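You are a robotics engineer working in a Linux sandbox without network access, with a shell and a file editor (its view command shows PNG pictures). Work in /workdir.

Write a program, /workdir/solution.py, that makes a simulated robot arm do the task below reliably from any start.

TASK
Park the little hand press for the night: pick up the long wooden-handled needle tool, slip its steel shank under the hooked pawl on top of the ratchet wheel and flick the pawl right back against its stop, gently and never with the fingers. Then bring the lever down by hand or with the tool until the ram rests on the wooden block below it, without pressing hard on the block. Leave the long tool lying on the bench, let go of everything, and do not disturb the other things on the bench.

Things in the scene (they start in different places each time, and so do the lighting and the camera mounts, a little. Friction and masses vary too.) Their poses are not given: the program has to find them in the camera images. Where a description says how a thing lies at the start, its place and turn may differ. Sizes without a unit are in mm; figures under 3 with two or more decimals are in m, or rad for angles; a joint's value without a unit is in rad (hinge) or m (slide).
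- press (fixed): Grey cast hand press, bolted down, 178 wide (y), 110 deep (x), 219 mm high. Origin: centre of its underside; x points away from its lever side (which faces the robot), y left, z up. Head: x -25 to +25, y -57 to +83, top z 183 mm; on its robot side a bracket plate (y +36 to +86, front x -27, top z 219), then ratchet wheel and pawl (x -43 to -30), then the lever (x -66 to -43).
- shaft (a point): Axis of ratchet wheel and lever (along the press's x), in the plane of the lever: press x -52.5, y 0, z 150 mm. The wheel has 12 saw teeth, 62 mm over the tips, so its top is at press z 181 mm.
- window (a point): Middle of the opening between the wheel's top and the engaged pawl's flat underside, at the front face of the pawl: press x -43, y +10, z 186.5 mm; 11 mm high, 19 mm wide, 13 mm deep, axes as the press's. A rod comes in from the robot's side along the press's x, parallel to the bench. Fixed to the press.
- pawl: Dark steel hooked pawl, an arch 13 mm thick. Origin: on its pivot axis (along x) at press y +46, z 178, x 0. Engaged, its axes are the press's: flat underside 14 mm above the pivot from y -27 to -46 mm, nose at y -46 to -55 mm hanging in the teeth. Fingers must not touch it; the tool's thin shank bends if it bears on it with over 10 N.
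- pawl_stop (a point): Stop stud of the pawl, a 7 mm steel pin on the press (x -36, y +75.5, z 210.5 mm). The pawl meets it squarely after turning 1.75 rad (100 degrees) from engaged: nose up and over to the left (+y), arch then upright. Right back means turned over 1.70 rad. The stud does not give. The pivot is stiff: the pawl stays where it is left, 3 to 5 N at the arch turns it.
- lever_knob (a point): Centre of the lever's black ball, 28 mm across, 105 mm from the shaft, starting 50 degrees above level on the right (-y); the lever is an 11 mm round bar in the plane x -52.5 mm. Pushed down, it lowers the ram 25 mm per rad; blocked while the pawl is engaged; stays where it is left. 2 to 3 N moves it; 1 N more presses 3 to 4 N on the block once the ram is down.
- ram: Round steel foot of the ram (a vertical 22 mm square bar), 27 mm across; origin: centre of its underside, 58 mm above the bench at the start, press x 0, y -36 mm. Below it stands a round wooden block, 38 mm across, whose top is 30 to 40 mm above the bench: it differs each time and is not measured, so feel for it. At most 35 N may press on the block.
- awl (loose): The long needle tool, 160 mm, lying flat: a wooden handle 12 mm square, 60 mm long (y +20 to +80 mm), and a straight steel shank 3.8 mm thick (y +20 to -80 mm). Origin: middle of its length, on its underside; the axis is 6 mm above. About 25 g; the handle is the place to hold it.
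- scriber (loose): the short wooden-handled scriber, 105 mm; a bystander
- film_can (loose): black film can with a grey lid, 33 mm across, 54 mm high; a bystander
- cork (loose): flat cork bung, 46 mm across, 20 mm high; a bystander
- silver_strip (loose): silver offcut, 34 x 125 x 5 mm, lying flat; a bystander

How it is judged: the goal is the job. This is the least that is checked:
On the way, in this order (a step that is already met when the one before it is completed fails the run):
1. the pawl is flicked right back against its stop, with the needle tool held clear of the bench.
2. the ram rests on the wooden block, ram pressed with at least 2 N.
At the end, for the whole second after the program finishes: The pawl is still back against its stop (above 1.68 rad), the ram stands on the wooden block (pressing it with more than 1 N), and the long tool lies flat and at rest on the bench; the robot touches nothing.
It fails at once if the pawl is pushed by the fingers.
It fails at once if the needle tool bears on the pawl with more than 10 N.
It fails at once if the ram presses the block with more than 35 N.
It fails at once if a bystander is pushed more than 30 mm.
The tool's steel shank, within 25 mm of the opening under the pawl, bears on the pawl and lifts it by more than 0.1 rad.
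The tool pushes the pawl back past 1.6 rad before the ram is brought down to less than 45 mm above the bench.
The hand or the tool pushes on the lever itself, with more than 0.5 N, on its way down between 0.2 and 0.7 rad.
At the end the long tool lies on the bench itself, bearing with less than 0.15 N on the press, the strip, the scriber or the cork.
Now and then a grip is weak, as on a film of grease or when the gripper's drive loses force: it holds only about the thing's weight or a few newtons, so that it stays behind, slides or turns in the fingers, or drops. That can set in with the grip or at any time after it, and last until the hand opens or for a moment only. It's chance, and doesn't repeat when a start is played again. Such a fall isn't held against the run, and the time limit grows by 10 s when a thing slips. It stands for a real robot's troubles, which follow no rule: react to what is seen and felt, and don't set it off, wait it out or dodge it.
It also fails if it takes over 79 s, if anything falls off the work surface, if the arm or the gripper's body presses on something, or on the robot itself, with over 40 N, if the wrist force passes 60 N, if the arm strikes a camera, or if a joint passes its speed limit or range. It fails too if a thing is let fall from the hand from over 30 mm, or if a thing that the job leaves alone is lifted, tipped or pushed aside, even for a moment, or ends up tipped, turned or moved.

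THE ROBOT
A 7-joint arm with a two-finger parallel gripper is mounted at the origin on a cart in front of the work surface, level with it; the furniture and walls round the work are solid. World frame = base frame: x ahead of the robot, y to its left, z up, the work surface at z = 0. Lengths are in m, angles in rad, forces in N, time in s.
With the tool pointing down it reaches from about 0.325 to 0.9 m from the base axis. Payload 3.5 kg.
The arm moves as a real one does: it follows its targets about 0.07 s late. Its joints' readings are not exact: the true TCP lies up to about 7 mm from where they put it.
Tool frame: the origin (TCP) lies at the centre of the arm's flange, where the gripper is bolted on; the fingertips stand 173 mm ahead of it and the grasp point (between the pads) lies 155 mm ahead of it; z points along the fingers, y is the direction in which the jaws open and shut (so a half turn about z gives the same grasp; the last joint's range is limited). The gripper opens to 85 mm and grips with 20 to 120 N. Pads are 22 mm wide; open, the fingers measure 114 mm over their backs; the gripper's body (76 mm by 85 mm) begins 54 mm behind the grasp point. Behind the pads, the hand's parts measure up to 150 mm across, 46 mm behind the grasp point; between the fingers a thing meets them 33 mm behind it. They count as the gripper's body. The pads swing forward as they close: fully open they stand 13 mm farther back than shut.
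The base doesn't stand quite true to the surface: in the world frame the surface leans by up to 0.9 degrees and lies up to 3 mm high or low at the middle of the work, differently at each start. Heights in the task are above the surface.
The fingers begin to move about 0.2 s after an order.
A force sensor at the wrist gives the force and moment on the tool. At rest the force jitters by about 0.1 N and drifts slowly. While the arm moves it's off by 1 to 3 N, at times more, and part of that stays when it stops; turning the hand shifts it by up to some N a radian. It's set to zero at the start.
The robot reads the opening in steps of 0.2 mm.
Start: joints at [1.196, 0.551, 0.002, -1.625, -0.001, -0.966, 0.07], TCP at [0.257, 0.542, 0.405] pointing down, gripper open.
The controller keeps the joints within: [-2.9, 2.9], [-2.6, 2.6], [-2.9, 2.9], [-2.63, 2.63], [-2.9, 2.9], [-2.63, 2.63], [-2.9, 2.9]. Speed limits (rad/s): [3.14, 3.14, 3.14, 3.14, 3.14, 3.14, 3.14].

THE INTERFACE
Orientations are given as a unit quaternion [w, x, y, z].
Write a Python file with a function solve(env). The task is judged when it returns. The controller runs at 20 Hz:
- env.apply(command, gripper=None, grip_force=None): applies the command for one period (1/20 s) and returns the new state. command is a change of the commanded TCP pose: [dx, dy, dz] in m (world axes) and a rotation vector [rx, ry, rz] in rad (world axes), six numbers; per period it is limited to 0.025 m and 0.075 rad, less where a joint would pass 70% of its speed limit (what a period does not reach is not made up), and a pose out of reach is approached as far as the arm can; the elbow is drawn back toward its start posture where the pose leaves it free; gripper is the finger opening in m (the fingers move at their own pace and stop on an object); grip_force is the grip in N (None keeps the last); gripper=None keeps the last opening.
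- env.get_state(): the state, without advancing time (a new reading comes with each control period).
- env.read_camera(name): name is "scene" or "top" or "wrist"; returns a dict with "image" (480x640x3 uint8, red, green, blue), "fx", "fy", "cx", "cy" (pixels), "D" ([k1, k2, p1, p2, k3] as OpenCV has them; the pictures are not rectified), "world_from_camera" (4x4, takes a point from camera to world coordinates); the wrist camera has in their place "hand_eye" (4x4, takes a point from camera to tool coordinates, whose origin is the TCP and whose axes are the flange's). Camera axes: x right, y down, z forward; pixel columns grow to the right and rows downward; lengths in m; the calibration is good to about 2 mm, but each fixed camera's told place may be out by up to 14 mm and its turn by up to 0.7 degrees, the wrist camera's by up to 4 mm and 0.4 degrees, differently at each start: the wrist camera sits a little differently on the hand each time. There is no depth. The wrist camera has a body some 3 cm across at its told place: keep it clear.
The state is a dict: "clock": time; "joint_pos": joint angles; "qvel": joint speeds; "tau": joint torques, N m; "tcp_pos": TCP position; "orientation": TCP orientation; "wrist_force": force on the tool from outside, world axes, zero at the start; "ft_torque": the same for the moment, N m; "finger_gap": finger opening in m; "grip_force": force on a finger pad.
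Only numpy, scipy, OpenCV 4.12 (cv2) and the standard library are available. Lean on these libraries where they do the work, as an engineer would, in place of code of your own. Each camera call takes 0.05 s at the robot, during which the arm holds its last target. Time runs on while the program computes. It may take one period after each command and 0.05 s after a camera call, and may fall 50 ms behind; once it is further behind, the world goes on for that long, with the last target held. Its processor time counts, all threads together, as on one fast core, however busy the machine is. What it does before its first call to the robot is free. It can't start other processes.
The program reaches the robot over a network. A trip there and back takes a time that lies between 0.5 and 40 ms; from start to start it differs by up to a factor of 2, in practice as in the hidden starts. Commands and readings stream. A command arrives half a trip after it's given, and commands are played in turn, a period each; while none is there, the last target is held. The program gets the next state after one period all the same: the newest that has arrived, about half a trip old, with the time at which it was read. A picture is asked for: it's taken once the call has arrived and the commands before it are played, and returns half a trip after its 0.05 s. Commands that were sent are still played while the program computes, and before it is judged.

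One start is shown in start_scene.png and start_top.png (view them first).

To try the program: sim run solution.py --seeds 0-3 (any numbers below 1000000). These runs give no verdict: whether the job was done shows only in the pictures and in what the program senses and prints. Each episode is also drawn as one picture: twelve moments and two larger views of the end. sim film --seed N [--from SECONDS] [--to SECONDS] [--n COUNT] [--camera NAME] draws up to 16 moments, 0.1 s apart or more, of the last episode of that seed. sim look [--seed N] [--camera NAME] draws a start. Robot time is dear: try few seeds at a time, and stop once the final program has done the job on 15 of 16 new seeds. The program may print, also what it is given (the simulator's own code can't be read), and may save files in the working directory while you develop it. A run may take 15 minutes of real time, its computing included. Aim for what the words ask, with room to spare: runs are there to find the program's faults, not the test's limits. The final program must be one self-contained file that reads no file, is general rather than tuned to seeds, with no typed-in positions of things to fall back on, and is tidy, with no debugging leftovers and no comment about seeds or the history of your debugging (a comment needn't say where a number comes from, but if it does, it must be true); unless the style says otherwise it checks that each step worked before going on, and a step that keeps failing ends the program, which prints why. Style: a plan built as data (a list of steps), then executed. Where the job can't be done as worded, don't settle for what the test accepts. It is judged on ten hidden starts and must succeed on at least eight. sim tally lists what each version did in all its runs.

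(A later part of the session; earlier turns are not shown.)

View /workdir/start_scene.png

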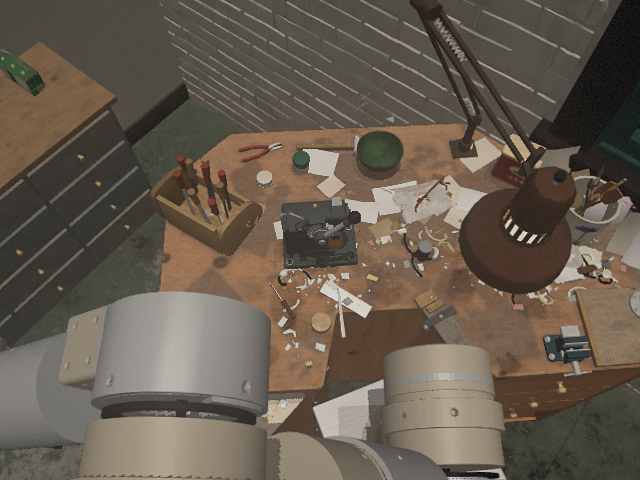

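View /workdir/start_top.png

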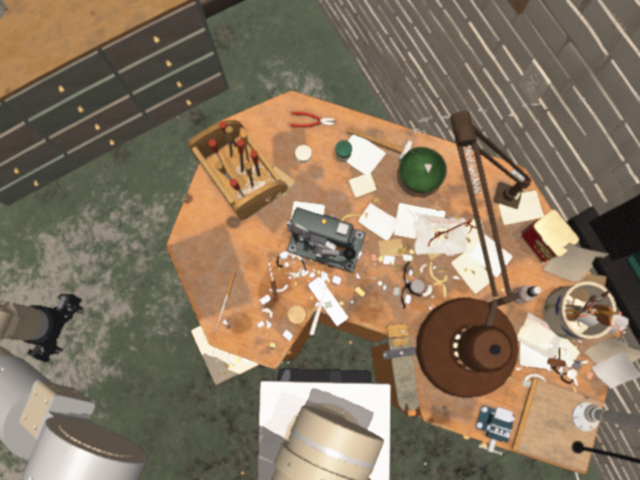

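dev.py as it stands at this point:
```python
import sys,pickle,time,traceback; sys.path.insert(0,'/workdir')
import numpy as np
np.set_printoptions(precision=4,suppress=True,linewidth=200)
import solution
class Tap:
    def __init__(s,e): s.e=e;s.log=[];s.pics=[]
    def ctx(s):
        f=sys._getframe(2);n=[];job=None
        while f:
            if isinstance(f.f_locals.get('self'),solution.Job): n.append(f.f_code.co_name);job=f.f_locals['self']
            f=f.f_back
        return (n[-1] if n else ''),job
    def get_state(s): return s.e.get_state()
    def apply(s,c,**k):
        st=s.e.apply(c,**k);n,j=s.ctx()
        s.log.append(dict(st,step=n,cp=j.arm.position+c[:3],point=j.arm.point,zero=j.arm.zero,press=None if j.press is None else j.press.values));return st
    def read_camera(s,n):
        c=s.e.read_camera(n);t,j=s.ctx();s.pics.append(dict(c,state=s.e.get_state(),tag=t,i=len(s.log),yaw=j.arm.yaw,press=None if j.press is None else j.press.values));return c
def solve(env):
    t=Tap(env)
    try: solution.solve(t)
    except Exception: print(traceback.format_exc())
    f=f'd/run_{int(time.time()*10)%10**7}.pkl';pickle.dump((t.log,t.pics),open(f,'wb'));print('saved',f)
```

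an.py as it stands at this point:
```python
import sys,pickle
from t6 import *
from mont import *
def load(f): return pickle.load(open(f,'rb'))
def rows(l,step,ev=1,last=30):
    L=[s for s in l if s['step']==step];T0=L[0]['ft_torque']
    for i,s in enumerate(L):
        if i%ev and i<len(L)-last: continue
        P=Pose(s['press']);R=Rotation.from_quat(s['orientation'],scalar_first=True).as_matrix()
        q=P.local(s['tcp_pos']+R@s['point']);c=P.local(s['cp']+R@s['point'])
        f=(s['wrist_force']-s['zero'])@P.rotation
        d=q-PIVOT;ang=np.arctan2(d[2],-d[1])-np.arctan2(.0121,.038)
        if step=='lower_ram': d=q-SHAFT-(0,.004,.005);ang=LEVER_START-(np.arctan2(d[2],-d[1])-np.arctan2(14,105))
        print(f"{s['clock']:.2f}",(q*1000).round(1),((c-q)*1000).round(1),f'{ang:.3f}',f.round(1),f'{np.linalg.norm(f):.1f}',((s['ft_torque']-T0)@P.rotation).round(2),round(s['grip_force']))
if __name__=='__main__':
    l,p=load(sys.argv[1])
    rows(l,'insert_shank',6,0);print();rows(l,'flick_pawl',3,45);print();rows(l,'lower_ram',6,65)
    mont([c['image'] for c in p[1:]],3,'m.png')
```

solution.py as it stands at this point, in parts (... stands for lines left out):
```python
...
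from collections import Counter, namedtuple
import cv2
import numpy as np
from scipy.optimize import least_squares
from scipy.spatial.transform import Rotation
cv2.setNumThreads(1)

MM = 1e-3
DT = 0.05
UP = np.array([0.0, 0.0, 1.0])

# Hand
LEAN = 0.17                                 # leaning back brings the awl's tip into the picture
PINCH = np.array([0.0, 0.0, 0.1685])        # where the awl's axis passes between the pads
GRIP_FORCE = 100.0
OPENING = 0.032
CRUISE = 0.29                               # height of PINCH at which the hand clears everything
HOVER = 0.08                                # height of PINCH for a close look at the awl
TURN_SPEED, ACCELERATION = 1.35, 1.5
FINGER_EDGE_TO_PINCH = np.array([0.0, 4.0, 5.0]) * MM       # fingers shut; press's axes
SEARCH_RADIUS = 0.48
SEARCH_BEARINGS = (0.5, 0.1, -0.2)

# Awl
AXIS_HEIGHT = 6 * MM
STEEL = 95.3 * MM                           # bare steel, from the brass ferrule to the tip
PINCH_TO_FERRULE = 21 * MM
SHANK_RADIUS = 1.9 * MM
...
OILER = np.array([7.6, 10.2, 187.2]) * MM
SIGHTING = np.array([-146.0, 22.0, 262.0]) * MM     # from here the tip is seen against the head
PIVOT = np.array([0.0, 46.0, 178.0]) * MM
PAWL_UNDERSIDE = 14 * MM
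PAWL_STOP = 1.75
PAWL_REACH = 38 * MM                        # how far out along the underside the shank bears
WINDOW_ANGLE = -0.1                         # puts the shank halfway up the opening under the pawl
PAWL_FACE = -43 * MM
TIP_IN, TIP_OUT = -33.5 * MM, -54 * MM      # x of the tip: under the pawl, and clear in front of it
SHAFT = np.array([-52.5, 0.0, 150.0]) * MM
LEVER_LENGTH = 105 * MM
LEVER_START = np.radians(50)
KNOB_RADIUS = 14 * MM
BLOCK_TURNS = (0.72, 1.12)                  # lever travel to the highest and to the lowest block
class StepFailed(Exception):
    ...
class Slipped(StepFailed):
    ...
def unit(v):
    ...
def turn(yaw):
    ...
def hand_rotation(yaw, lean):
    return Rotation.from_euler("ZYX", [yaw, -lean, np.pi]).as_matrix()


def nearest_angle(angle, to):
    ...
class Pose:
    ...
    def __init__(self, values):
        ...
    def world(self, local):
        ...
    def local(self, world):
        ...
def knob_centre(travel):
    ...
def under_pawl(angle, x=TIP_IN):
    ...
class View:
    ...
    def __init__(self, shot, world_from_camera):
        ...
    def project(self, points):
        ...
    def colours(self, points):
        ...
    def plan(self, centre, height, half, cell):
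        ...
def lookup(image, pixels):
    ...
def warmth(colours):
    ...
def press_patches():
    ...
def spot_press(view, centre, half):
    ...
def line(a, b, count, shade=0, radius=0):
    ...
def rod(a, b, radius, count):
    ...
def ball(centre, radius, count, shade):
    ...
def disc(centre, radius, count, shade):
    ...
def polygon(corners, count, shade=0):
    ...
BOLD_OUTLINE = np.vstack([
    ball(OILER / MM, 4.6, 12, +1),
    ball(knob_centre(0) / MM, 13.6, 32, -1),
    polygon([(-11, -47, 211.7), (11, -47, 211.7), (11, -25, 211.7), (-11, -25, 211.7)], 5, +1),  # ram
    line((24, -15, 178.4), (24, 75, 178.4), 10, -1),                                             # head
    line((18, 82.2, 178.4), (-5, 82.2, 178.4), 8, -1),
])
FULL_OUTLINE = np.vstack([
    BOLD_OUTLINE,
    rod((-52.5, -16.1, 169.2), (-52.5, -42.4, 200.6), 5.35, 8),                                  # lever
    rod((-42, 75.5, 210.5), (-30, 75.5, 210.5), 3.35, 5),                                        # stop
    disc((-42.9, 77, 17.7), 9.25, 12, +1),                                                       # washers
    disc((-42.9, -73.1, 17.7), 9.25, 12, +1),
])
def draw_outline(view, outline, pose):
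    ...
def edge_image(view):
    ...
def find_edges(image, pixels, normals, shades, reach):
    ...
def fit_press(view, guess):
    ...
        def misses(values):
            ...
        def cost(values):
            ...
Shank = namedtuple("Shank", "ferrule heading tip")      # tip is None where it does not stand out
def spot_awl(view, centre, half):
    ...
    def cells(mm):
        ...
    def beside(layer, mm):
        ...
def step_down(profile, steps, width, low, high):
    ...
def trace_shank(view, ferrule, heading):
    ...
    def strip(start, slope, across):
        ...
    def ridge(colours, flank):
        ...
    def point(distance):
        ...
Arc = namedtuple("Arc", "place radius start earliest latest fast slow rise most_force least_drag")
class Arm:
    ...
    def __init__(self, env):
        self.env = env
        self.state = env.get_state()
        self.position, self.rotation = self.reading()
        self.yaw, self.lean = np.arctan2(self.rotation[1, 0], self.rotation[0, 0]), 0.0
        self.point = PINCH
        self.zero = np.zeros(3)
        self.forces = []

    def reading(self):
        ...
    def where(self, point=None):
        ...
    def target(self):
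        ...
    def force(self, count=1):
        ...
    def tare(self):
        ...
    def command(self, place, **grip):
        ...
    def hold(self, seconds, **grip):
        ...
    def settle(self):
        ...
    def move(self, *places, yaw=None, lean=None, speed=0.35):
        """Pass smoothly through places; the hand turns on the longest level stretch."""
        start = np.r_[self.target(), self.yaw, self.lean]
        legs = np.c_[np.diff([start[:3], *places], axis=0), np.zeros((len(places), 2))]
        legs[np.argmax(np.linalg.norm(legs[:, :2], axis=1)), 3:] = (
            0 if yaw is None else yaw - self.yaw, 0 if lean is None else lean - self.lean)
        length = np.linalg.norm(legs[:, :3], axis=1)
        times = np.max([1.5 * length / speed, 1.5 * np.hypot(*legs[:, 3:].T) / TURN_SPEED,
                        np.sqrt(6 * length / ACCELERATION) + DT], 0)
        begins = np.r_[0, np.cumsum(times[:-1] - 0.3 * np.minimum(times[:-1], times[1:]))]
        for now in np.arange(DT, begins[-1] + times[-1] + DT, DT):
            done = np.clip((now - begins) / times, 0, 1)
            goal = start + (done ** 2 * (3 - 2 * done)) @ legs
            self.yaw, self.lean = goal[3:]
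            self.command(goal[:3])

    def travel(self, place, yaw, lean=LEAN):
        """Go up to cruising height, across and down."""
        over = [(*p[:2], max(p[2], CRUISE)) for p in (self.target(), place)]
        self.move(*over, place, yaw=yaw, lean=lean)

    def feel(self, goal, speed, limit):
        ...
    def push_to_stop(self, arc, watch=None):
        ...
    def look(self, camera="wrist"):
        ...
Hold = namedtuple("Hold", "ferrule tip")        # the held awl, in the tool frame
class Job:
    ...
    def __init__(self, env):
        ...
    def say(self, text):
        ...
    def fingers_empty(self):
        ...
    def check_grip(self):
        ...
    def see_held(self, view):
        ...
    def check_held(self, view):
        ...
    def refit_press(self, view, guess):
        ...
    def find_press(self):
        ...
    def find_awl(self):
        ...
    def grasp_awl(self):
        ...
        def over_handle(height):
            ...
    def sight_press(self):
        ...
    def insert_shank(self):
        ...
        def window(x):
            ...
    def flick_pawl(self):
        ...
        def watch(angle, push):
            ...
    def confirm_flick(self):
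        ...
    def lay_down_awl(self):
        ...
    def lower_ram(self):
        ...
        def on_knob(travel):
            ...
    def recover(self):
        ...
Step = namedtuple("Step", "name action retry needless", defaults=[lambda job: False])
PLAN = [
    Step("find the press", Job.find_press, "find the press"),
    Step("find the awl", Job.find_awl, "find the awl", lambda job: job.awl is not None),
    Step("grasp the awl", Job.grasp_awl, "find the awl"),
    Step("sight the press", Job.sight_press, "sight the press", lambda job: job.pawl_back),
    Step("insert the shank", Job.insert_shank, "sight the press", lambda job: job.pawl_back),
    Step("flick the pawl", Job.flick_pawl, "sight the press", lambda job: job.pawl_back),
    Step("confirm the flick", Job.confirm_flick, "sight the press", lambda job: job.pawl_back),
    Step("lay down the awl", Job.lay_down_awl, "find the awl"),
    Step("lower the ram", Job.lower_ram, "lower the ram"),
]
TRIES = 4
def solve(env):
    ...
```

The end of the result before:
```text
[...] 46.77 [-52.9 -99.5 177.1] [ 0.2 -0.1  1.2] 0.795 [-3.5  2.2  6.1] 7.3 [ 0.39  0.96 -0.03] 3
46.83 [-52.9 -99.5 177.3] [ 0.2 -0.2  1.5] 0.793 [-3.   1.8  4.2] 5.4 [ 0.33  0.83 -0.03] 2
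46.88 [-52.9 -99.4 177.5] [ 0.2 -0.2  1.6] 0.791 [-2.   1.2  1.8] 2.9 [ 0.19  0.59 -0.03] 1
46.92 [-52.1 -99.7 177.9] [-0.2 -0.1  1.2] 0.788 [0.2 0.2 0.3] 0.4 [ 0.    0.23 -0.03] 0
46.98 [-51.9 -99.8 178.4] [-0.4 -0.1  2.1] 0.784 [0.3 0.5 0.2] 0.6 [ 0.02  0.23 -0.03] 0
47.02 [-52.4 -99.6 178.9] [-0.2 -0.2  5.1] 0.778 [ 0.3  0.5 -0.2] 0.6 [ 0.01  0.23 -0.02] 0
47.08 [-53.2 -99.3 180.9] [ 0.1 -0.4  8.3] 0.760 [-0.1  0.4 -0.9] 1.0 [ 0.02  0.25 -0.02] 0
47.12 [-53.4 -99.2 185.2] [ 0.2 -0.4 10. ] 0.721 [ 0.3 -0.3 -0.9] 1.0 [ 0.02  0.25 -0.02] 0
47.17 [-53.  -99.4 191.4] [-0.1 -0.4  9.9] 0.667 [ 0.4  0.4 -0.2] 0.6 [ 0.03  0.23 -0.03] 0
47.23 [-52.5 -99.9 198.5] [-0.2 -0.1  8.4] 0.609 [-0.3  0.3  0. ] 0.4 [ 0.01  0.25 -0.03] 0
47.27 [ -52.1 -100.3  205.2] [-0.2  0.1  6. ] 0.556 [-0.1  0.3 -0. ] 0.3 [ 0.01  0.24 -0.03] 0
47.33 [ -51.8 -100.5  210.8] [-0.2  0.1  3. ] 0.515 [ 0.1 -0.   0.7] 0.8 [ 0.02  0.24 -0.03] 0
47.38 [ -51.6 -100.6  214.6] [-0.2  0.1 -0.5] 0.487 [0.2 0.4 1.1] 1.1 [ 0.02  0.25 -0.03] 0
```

```bash
cd /workdir; python3 - <<'E'
s=open('solution.py').read()
def R(a,b,n=1):
    global s
    assert s.count(a)>=1,a
    s=s.replace(a,b)
R('''LEAN = 0.17                                 # leaning back brings the awl's tip into the picture
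''','''LEAN_BACK = (0.17, 0.0)                     # brings the held awl's tip into the picture
LEAN_LEFT = (0.0, 0.27)                     # keeps the wrist away from the lamp, right of the lever
''')
R('[yaw, -lean, np.pi]','[yaw, -lean[0], np.pi - lean[1]]')
R('self.rotation[0, 0]), 0.0','self.rotation[0, 0]), (0.0, 0.0)')
R('''        legs = np.c_[np.diff([start[:3], *places], axis=0), np.zeros((len(places), 2))]
        legs[np.argmax(np.linalg.norm(legs[:, :2], axis=1)), 3:] = (
            0 if yaw is None else yaw - self.yaw, 0 if lean is None else lean - self.lean)
''','''        attitude = np.r_[self.yaw if yaw is None else yaw, lean or self.lean]
        legs = np.c_[np.diff([start[:3], *places], axis=0), np.zeros((len(places), 3))]
        legs[np.argmax(np.linalg.norm(legs[:, :2], axis=1)), 3:] = attitude - start[3:]
''')
R('1.5 * np.hypot(*legs[:, 3:].T) / TURN_SPEED','1.5 * np.linalg.norm(legs[:, 3:], axis=1) / TURN_SPEED')
R('self.yaw, self.lean = goal[3:]','self.yaw, self.lean = goal[3], goal[4:]')
R('lean=LEAN)','lean=LEAN_BACK)')
R('lean=0.0)','lean=LEAN_LEFT)')
R('[0.0, 4.0, 5.0]','[0.0, 5.0, 4.0]')
open('solution.py','w').write(s)
s=open('dev.py').read()
R("def __init__(s,e): s.e=e;s.log=[];s.pics=[]","def __init__(s,e):\n        s.e=e;s.log=L('l');s.pics=L('p');n=f'd/run_{int(time.time()*1000)%10**9}.pkl';L.f=open(n,'wb');print('log',n)")
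R("class Tap:","class L(list):\n    def __init__(s,k): s.k=k\n    def append(s,x): super().append(0);pickle.dump((s.k,x),L.f);L.f.flush()\nclass Tap:")
s=s[:s.index("    f=f'd/run_{int(time.time()*10)")]
open('dev.py','w').write(s)
s=open('an.py').read()
R("def load(f): return pickle.load(open(f,'rb'))","""def load(f):
    o={'l':[],'p':[]};h=open(f,'rb')
    try:
        while 1: k,x=pickle.load(h);o[k].append(x)
    except EOFError: return o['l'],o['p']""")
open('an.py','w').write(s)
E
sim run dev.py --seeds 0,25,36,37
```

```text
seed 0: ran (56.73 s, 0.4 s of it while the program computed)
  peaks (forces smoothed over 0.04 s; joint_speed as a share of its limit): {'wrist_N': 16.84, 'joint_speed': 0.7}
  printed:
    log d/run_225101389.pkl
      0.0 s  find the press: match 0.95
      2.4 s  find the awl: match 1.49
      8.5 s  grasp the awl failed: the awl did not come up with the hand
     11.1 s  laid the awl down: 2 mm from where it lay, match 1.39
     14.9 s  grasp the awl failed: the awl did not come up with the hand
     17.5 s  laid the awl down: 2 mm from where it lay, match 1.41
     21.3 s  grasp the awl: grip 98 N
     24.6 s  sight the press: 90% of the outline fits, the awl has moved 0.9 mm in the fingers
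     28.1 s  insert the shank: nothing touched
     34.8 s  flick the pawl: stop felt at 1.83 rad with 5.0 N
     35.8 s  confirm the flick: the awl has moved 1.3 mm in the fingers
     41.0 s  lay down the awl: 3 mm from where it lay, match 1.42
     55.4 s  lower the ram: block felt after 0.89 rad with 6.6 N on the knob
     55.4 s  the press is parked
seed 25: ran (77.33 s, 1.45 s of it while the program computed)
  peaks (forces smoothed over 0.04 s; joint_speed as a share of its limit): {'wrist_N': 13.56, 'joint_speed': 0.36}
  printed:
    log d/run_225101129.pkl
      0.0 s  find the press: match 0.95
      5.3 s  find the awl: match 0.72
      7.8 s  grasp the awl failed: the awl is not where it was seen
     12.8 s  find the awl: match 0.80
     21.6 s  grasp the awl: grip 98 N
     27.0 s  sight the press failed: the awl has moved 5 mm in the fingers
     34.2 s  laid the awl down: 6 mm from where it lay, match 1.50
     38.6 s  grasp the awl: grip 98 N
     43.4 s  sight the press: 89% of the outline fits, the awl has moved 0.0 mm in the fingers
     46.9 s  insert the shank: nothing touched
     54.2 s  flick the pawl: stop felt at 1.88 rad with 5.1 N
     55.2 s  confirm the flick: the awl has moved 0.4 mm in the fingers
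     62.2 s  lay down the awl: 7 mm from where it lay, match 1.50
     76.0 s  lower the ram: block felt after 0.78 rad with 6.5 N on the knob
     76.0 s  the press is parked
seed 36: ran (48.32 s, 0.28 s of it while the program computed)
  peaks (forces smoothed over 0.04 s; joint_speed as a share of its limit): {'wrist_N': 17.59, 'joint_speed': 0.56}
  printed:
    log d/run_225101256.pkl
      0.0 s  find the press: match 0.97
      2.4 s  find the awl: match 1.21
      8.9 s  grasp the awl: grip 98 N
     13.4 s  sight the press: 89% of the outline fits, the awl has moved 1.6 mm in the fingers
     16.9 s  insert the shank: nothing touched
     23.7 s  flick the pawl: stop felt at 1.84 rad with 4.9 N
     24.7 s  confirm the flick: the awl has moved 0.5 mm in the fingers
     31.0 s  lay down the awl: 2 mm from where it lay, match 1.18
     47.0 s  lower the ram: block felt after 0.92 rad with 6.4 N on the knob
     47.0 s  the press is parked
seed 37: ran (52.76 s, 0.39 s of it while the program computed)
  peaks (forces smoothed over 0.04 s; joint_speed as a share of its limit): {'wrist_N': 17.79, 'joint_speed': 0.36}
  printed:
    log d/run_225101435.pkl
      0.0 s  find the press: match 0.94
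      2.4 s  find the awl: match 1.50
      8.5 s  grasp the awl: grip 98 N
     11.6 s  sight the press failed: the grip has fallen to 4 N
     16.6 s  laid the awl down: 2 mm from where it lay, match 1.49
     21.4 s  grasp the awl: grip 98 N
     23.9 s  sight the press: 77% of the outline fits, the awl has moved 0.4 mm in the fingers
     27.4 s  insert the shank: nothing touched
     34.1 s  flick the pawl: stop felt at 1.83 rad with 4.7 N
     35.1 s  confirm the flick: the awl has moved 0.4 mm in the fingers
     40.1 s  lay down the awl: 1 mm from where it lay, match 1.48
     51.5 s  lower the ram: block felt after 0.76 rad with 6.0 N on the knob
     51.5 s  the press is parked
seed 0 drawn, picture: /workdir/pics/film_12_0.png
seed 25 drawn, picture: /workdir/pics/film_12_25.png
seed 36 drawn, picture: /workdir/pics/film_12_36.png
seed 37 drawn, picture: /workdir/pics/film_12_37.png
4 run
```

```bash
cd /workdir; cat > show.py <<'E'
from an import *
ims=[]
for a in sys.argv[1:]:
    f,idx=a.split(':');l,p=load(f'd/run_{f}.pkl')
    print([(i,c['tag'][:9],round(c['state']['clock'],1),round(c['state']['finger_gap']*1e3,1),round(c['state']['grip_force'])) for i,c in enumerate(p)])
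    for i in idx.split(','):
        im=p[int(i)]['image'].copy();cv2.putText(im,f"{f[-3:]} {i} {p[int(i)]['tag']} {p[int(i)]['state']['clock']:.1f}",(5,470),0,.7,(255,255,0),2);ims.append(im)
mont(ims,3,'m.png')
E
python3 show.py 225101389:4,5,9,10 225101129:1,2,3,4,5,6,7,8,9,10,11,13,14
```

View /workdir/m.png

```text
[(0, 'find_pres', 0.1, 85.4, 0), (1, 'find_awl', 2.4, 32.1, 0), (2, 'grasp_awl', 5.3, 32.1, 0), (3, 'grasp_awl', 6.1, 32.1, 0), (4, 'grasp_awl', 8.0, 8.6, 99), (5, 'grasp_awl', 8.5, 8.6, 98), (6, 'recover', 11.1, 32.1, 0), (7, 'grasp_awl', 11.6, 32.1, 0), (8, 'grasp_awl', 12.5, 32.1, 0), (9, 'grasp_awl', 14.4, 8.6, 99), (10, 'grasp_awl', 14.9, 8.6, 98), (11, 'recover', 17.5, 32.1, 0), (12, 'grasp_awl', 18.1, 32.1, 0), (13, 'grasp_awl', 18.9, 32.1, 0), (14, 'grasp_awl', 20.8, 8.6, 100), (15, 'grasp_awl', 21.3, 8.6, 98), (16, 'sight_pre', 23.8, 8.6, 98), (17, 'sight_pre', 24.6, 8.6, 98), (18, 'confirm_f', 35.8, 8.6, 98), (19, 'lay_down_', 41.0, 32.1, 0)]
[(0, 'find_pres', 0.1, 85.4, 0), (1, 'find_awl', 2.4, 32.1, 0), (2, 'find_awl', 3.9, 32.1, 0), (3, 'find_awl', 5.3, 32.1, 0), (4, 'grasp_awl', 7.8, 32.1, 0), (5, 'find_awl', 9.7, 32.1, 0), (6, 'find_awl', 11.3, 32.1, 0), (7, 'find_awl', 12.8, 32.1, 0), (8, 'grasp_awl', 17.9, 32.1, 0), (9, 'grasp_awl', 18.8, 32.1, 0), (10, 'grasp_awl', 21.1, 8.6, 98), (11, 'grasp_awl', 21.6, 8.6, 98), (12, 'sight_pre', 26.2, 8.6, 98), (13, 'sight_pre', 27.0, 8.6, 98), (14, 'recover', 34.2, 32.1, 0), (15, 'grasp_awl', 34.8, 32.1, 0), (16, 'grasp_awl', 35.7, 32.1, 0), (17, 'grasp_awl', 38.1, 8.6, 99), (18, 'grasp_awl', 38.6, 8.6, 98), (19, 'sight_pre', 43.4, 8.1, 99), (20, 'confirm_f', 55.2, 8.1, 99), (21, 'lay_down_', 62.2, 32.1, 0)]
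```

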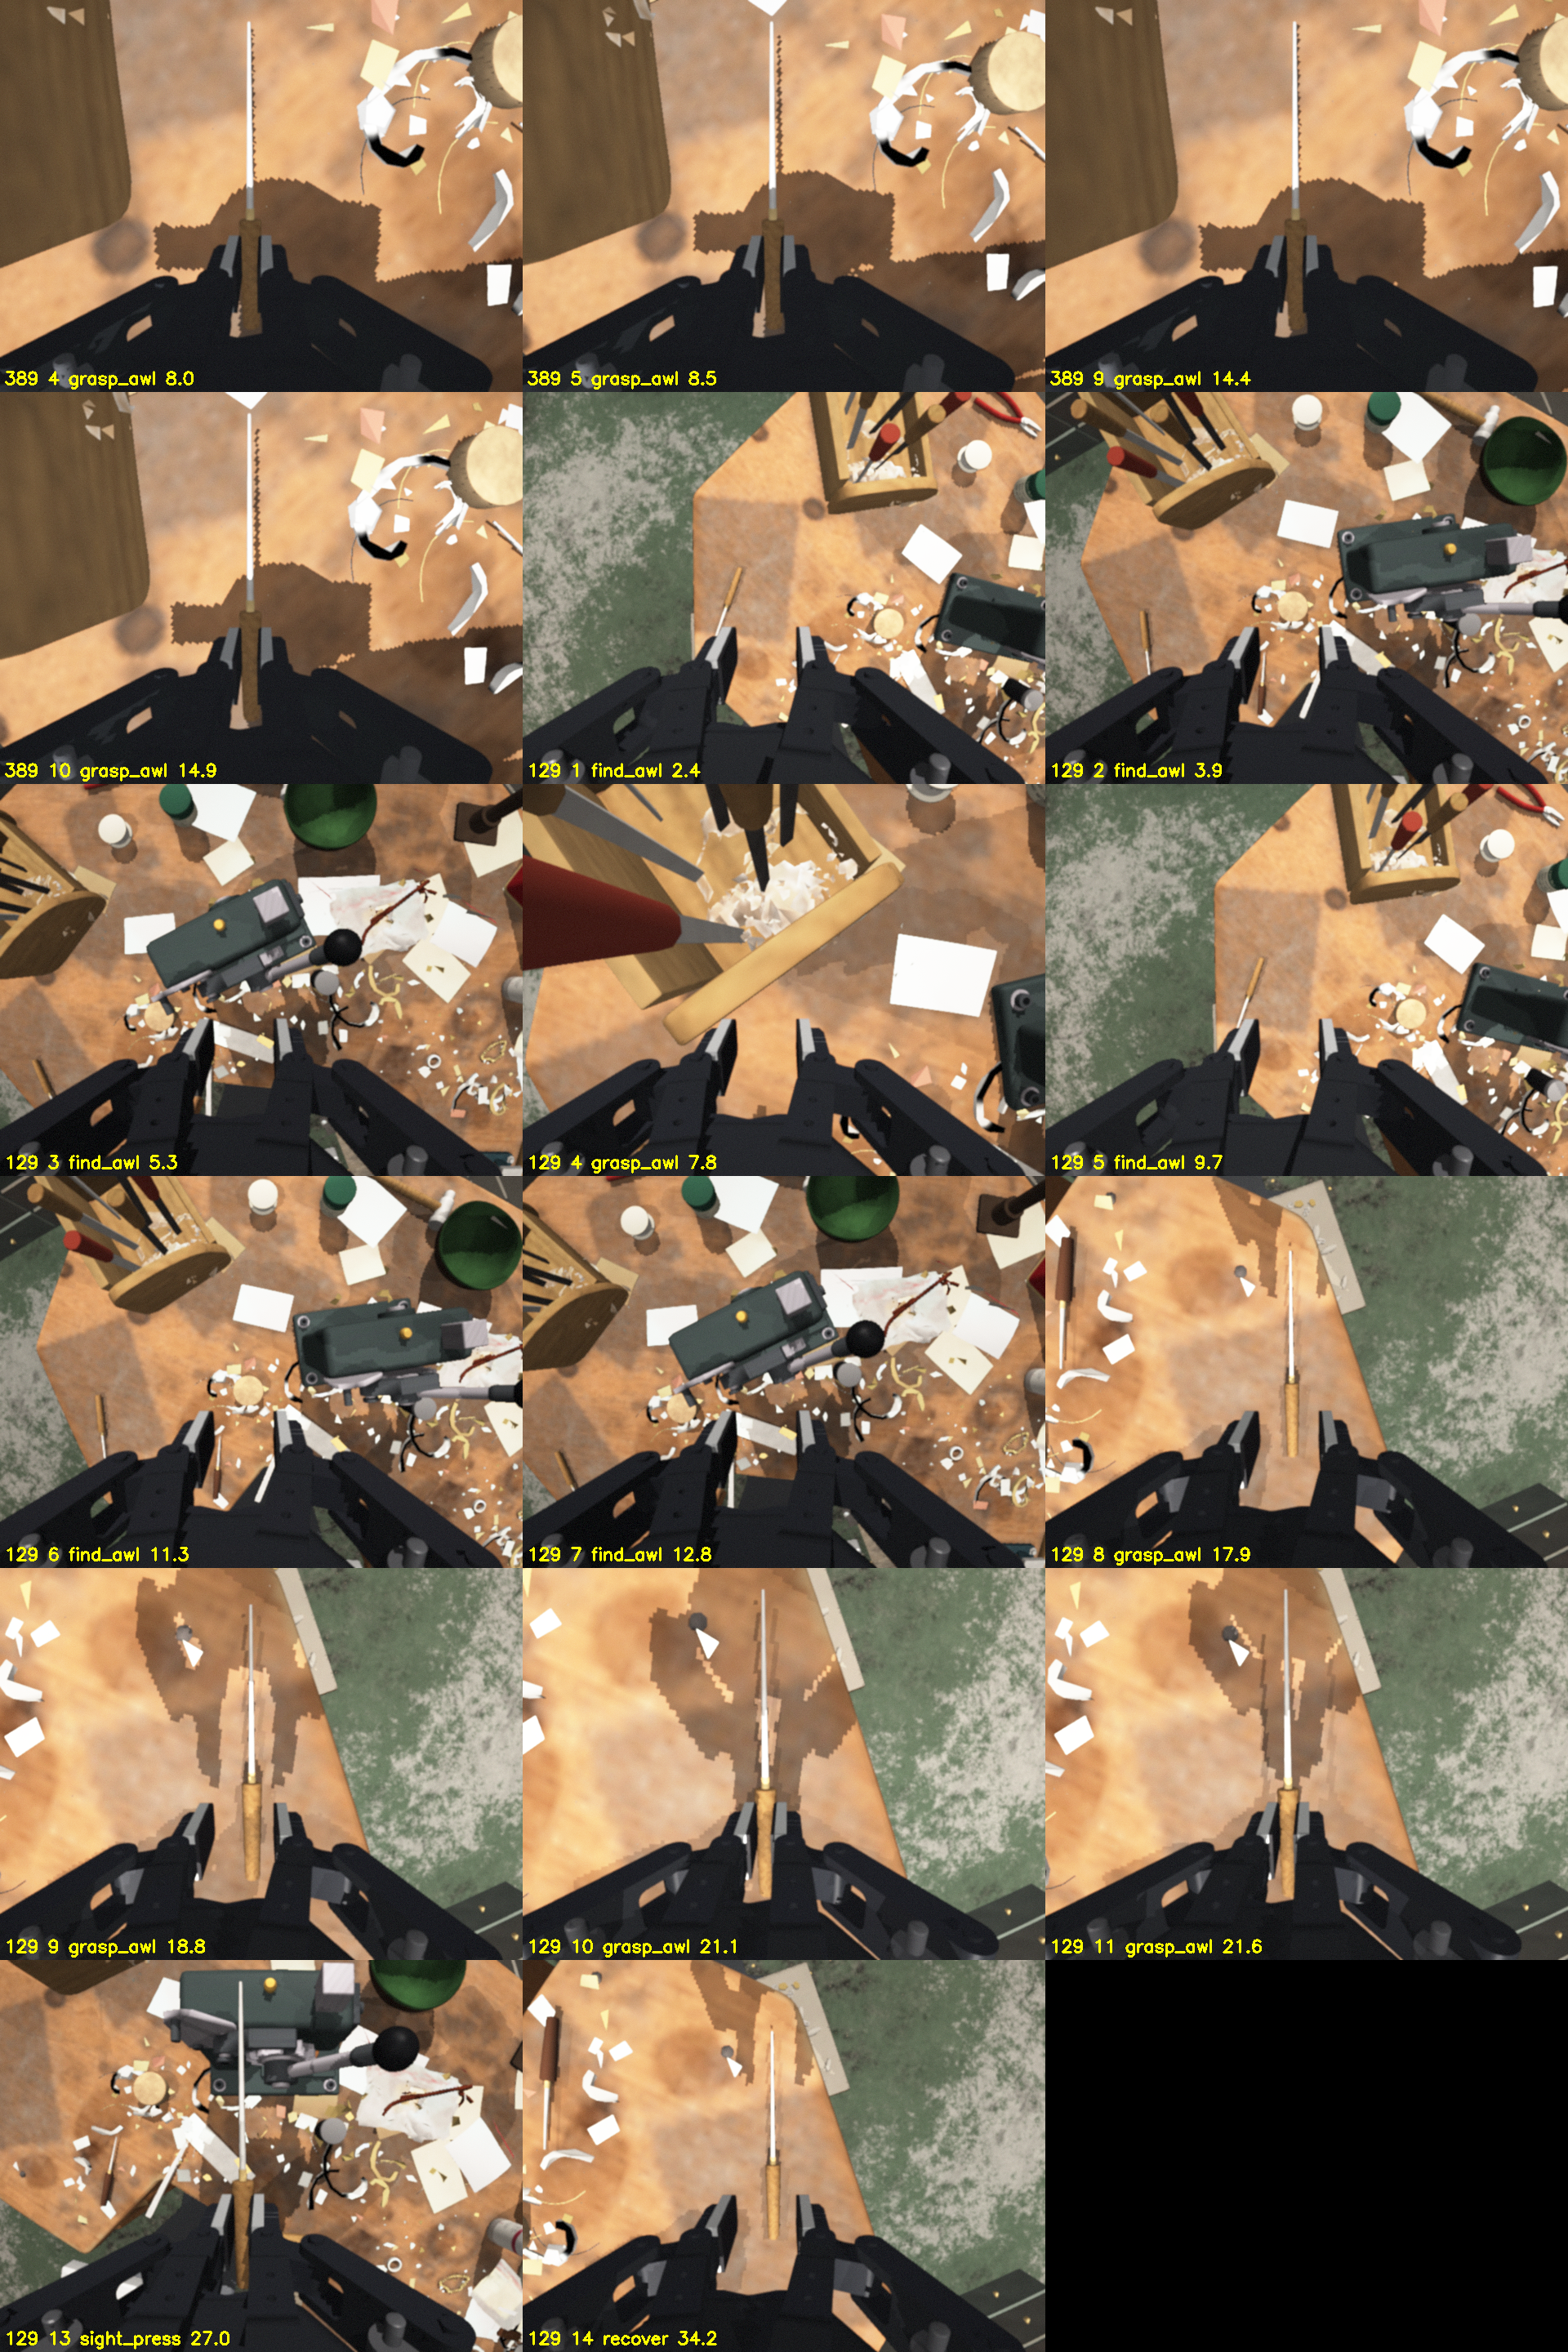

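```bash
cd /workdir; cat > t8.py <<'E'
from an import *
import glob
for f in sys.argv[1:] or sorted(glob.glob('d/run_?????????.pkl')):
    l,p=load(f);print(f)
    for i,c in enumerate(p):
        if not .006<c['state']['finger_gap']<.013: continue
        v,T=mk(c);yaw=c['yaw'];s=trace_shank(v,T[:3,3]+T[:3,:3]@PINCH+turn(yaw)[:,0]*.021,yaw)
        if s is None: print(i,None);continue
        print(i,c['tag'][:8],v.project(s.ferrule).round(1),None if s.tip is None else (v.project(s.tip).round(1),round(np.linalg.norm(s.tip-s.ferrule)*1e3,1)),round(c['state']['finger_gap']*1e3,1))
E
python3 t8.py; python3 -c "
from an import *
l,p=load('d/run_225101129.pkl')
mont([cv2.resize(p[i]['image'][10:330,270:330],None,fx=4,fy=4,interpolation=cv2.INTER_CUBIC) for i in (10,11,12,13,17,18,19,20)],8,'m.png')
print([(round(s['clock'],1),round(s['finger_gap']*1e3,1),round(s['grip_force'])) for a,s in zip(l,l[1:]) if s['finger_gap']<.013 and abs(a['finger_gap']-s['finger_gap'])>1e-4])"
```

View /workdir/m.png

```text
d/run_225101129.pkl
10 grasp_aw [297.1 264. ] (array([293.9,  24.5]), np.float64(99.3)) 8.6
11 grasp_aw [295.8 264.6] (array([293.4,  25. ]), np.float64(99.3)) 8.6
12 sight_pr [298.2 256.5] (array([292.9,  25.3]), np.float64(95.8)) 8.6
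13 sight_pr [298.2 256.5] (array([293.9,  24.5]), np.float64(96.0)) 8.6
17 grasp_aw [297.  261.7] (array([293.6,  18.4]), np.float64(100.8)) 8.6
18 grasp_aw [295.7 261.7] (array([293.9,  18.7]), np.float64(100.5)) 8.6
19 sight_pr [298.6 250.7] (array([295.6,  24.6]), np.float64(93.5)) 8.1
20 confirm_ [298.  250.7] (array([295.7,  24.6]), np.float64(93.3)) 8.1
d/run_225101256.pkl
4 grasp_aw [303.7 257.1] (array([306.4,  30.4]), np.float64(93.8)) 8.6
5 grasp_aw [303.7 257.1] (array([306.3,  30.3]), np.float64(93.8)) 8.6
6 sight_pr [307.4 257.6] (array([305.6,  30.4]), np.float64(94.0)) 8.6
7 sight_pr [306.9 257.6] (array([306. ,  29.9]), np.float64(94.2)) 8.6
8 confirm_ [306.2 257.7] (array([306.8,  30.1]), np.float64(94.0)) 8.6
d/run_225101389.pkl
4 grasp_aw [305.7 255.3] (array([304. ,  24.9]), np.float64(95.3)) 8.6
5 grasp_aw [305.6 255.3] (array([304.4,  13.3]), np.float64(100.0)) 8.6
9 grasp_aw [305.7 254.7] (array([304.9,  24.9]), np.float64(95.0)) 8.6
10 grasp_aw [305.6 254.7] (array([305.3,  13.9]), np.float64(99.5)) 8.6
14 grasp_aw [305.7 255.3] (array([304.2,  25.5]), np.float64(95.0)) 8.6
15 grasp_aw [305.6 255.3] (array([304.5,  25.5]), np.float64(95.0)) 8.6
16 sight_pr [304.  255.9] (array([303.8,  50.7]), np.float64(85.0)) 8.6
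17 sight_pr [303.9 255.3] (array([304.6,  24.6]), np.float64(95.3)) 8.6
18 confirm_ [306.9 255.3] (array([304.5,  24.6]), np.float64(95.3)) 8.6
d/run_225101435.pkl
4 grasp_aw [300.9 256.5] (array([300.4,  31.5]), np.float64(93.0)) 8.6
5 grasp_aw [300.9 256.5] (array([300.6,  31.7]), np.float64(93.0)) 8.6
6 sight_pr [299.8 256.5] (array([301.2,  30.3]), np.float64(93.5)) 11.8
7 sight_pr [299.6 256.5] (array([301.1,  31. ]), np.float64(93.3)) 11.8
11 grasp_aw [300.9 255.3] (array([300.7,  30.2]), np.float64(93.0)) 8.6
12 grasp_aw [300.9 255.3] (array([300.6,  30.4]), np.float64(93.0)) 8.6
13 sight_pr [300.3 255.3] (array([300.9,  29.8]), np.float64(93.3)) 8.6
14 confirm_ [300.3 255.3] (array([300.4,  30.1]), np.float64(93.0)) 8.6
[(20.9, 12.4, 0), (20.9, 8.6, 99), (29.3, 11.5, 14), (29.4, 11.8, 9), (33.0, 12.0, 10), (37.9, 12.4, 2), (37.9, 8.6, 99), (40.5, 11.1, 26), (40.6, 11.8, 3), (40.6, 12.0, 2), (40.7, 8.1, 99), (61.0, 12.9, 0), (62.6, 12.4, 0), (62.6, 5.0, 0), (62.7, 0.2, 0), (62.7, 0.0, 0)]
```

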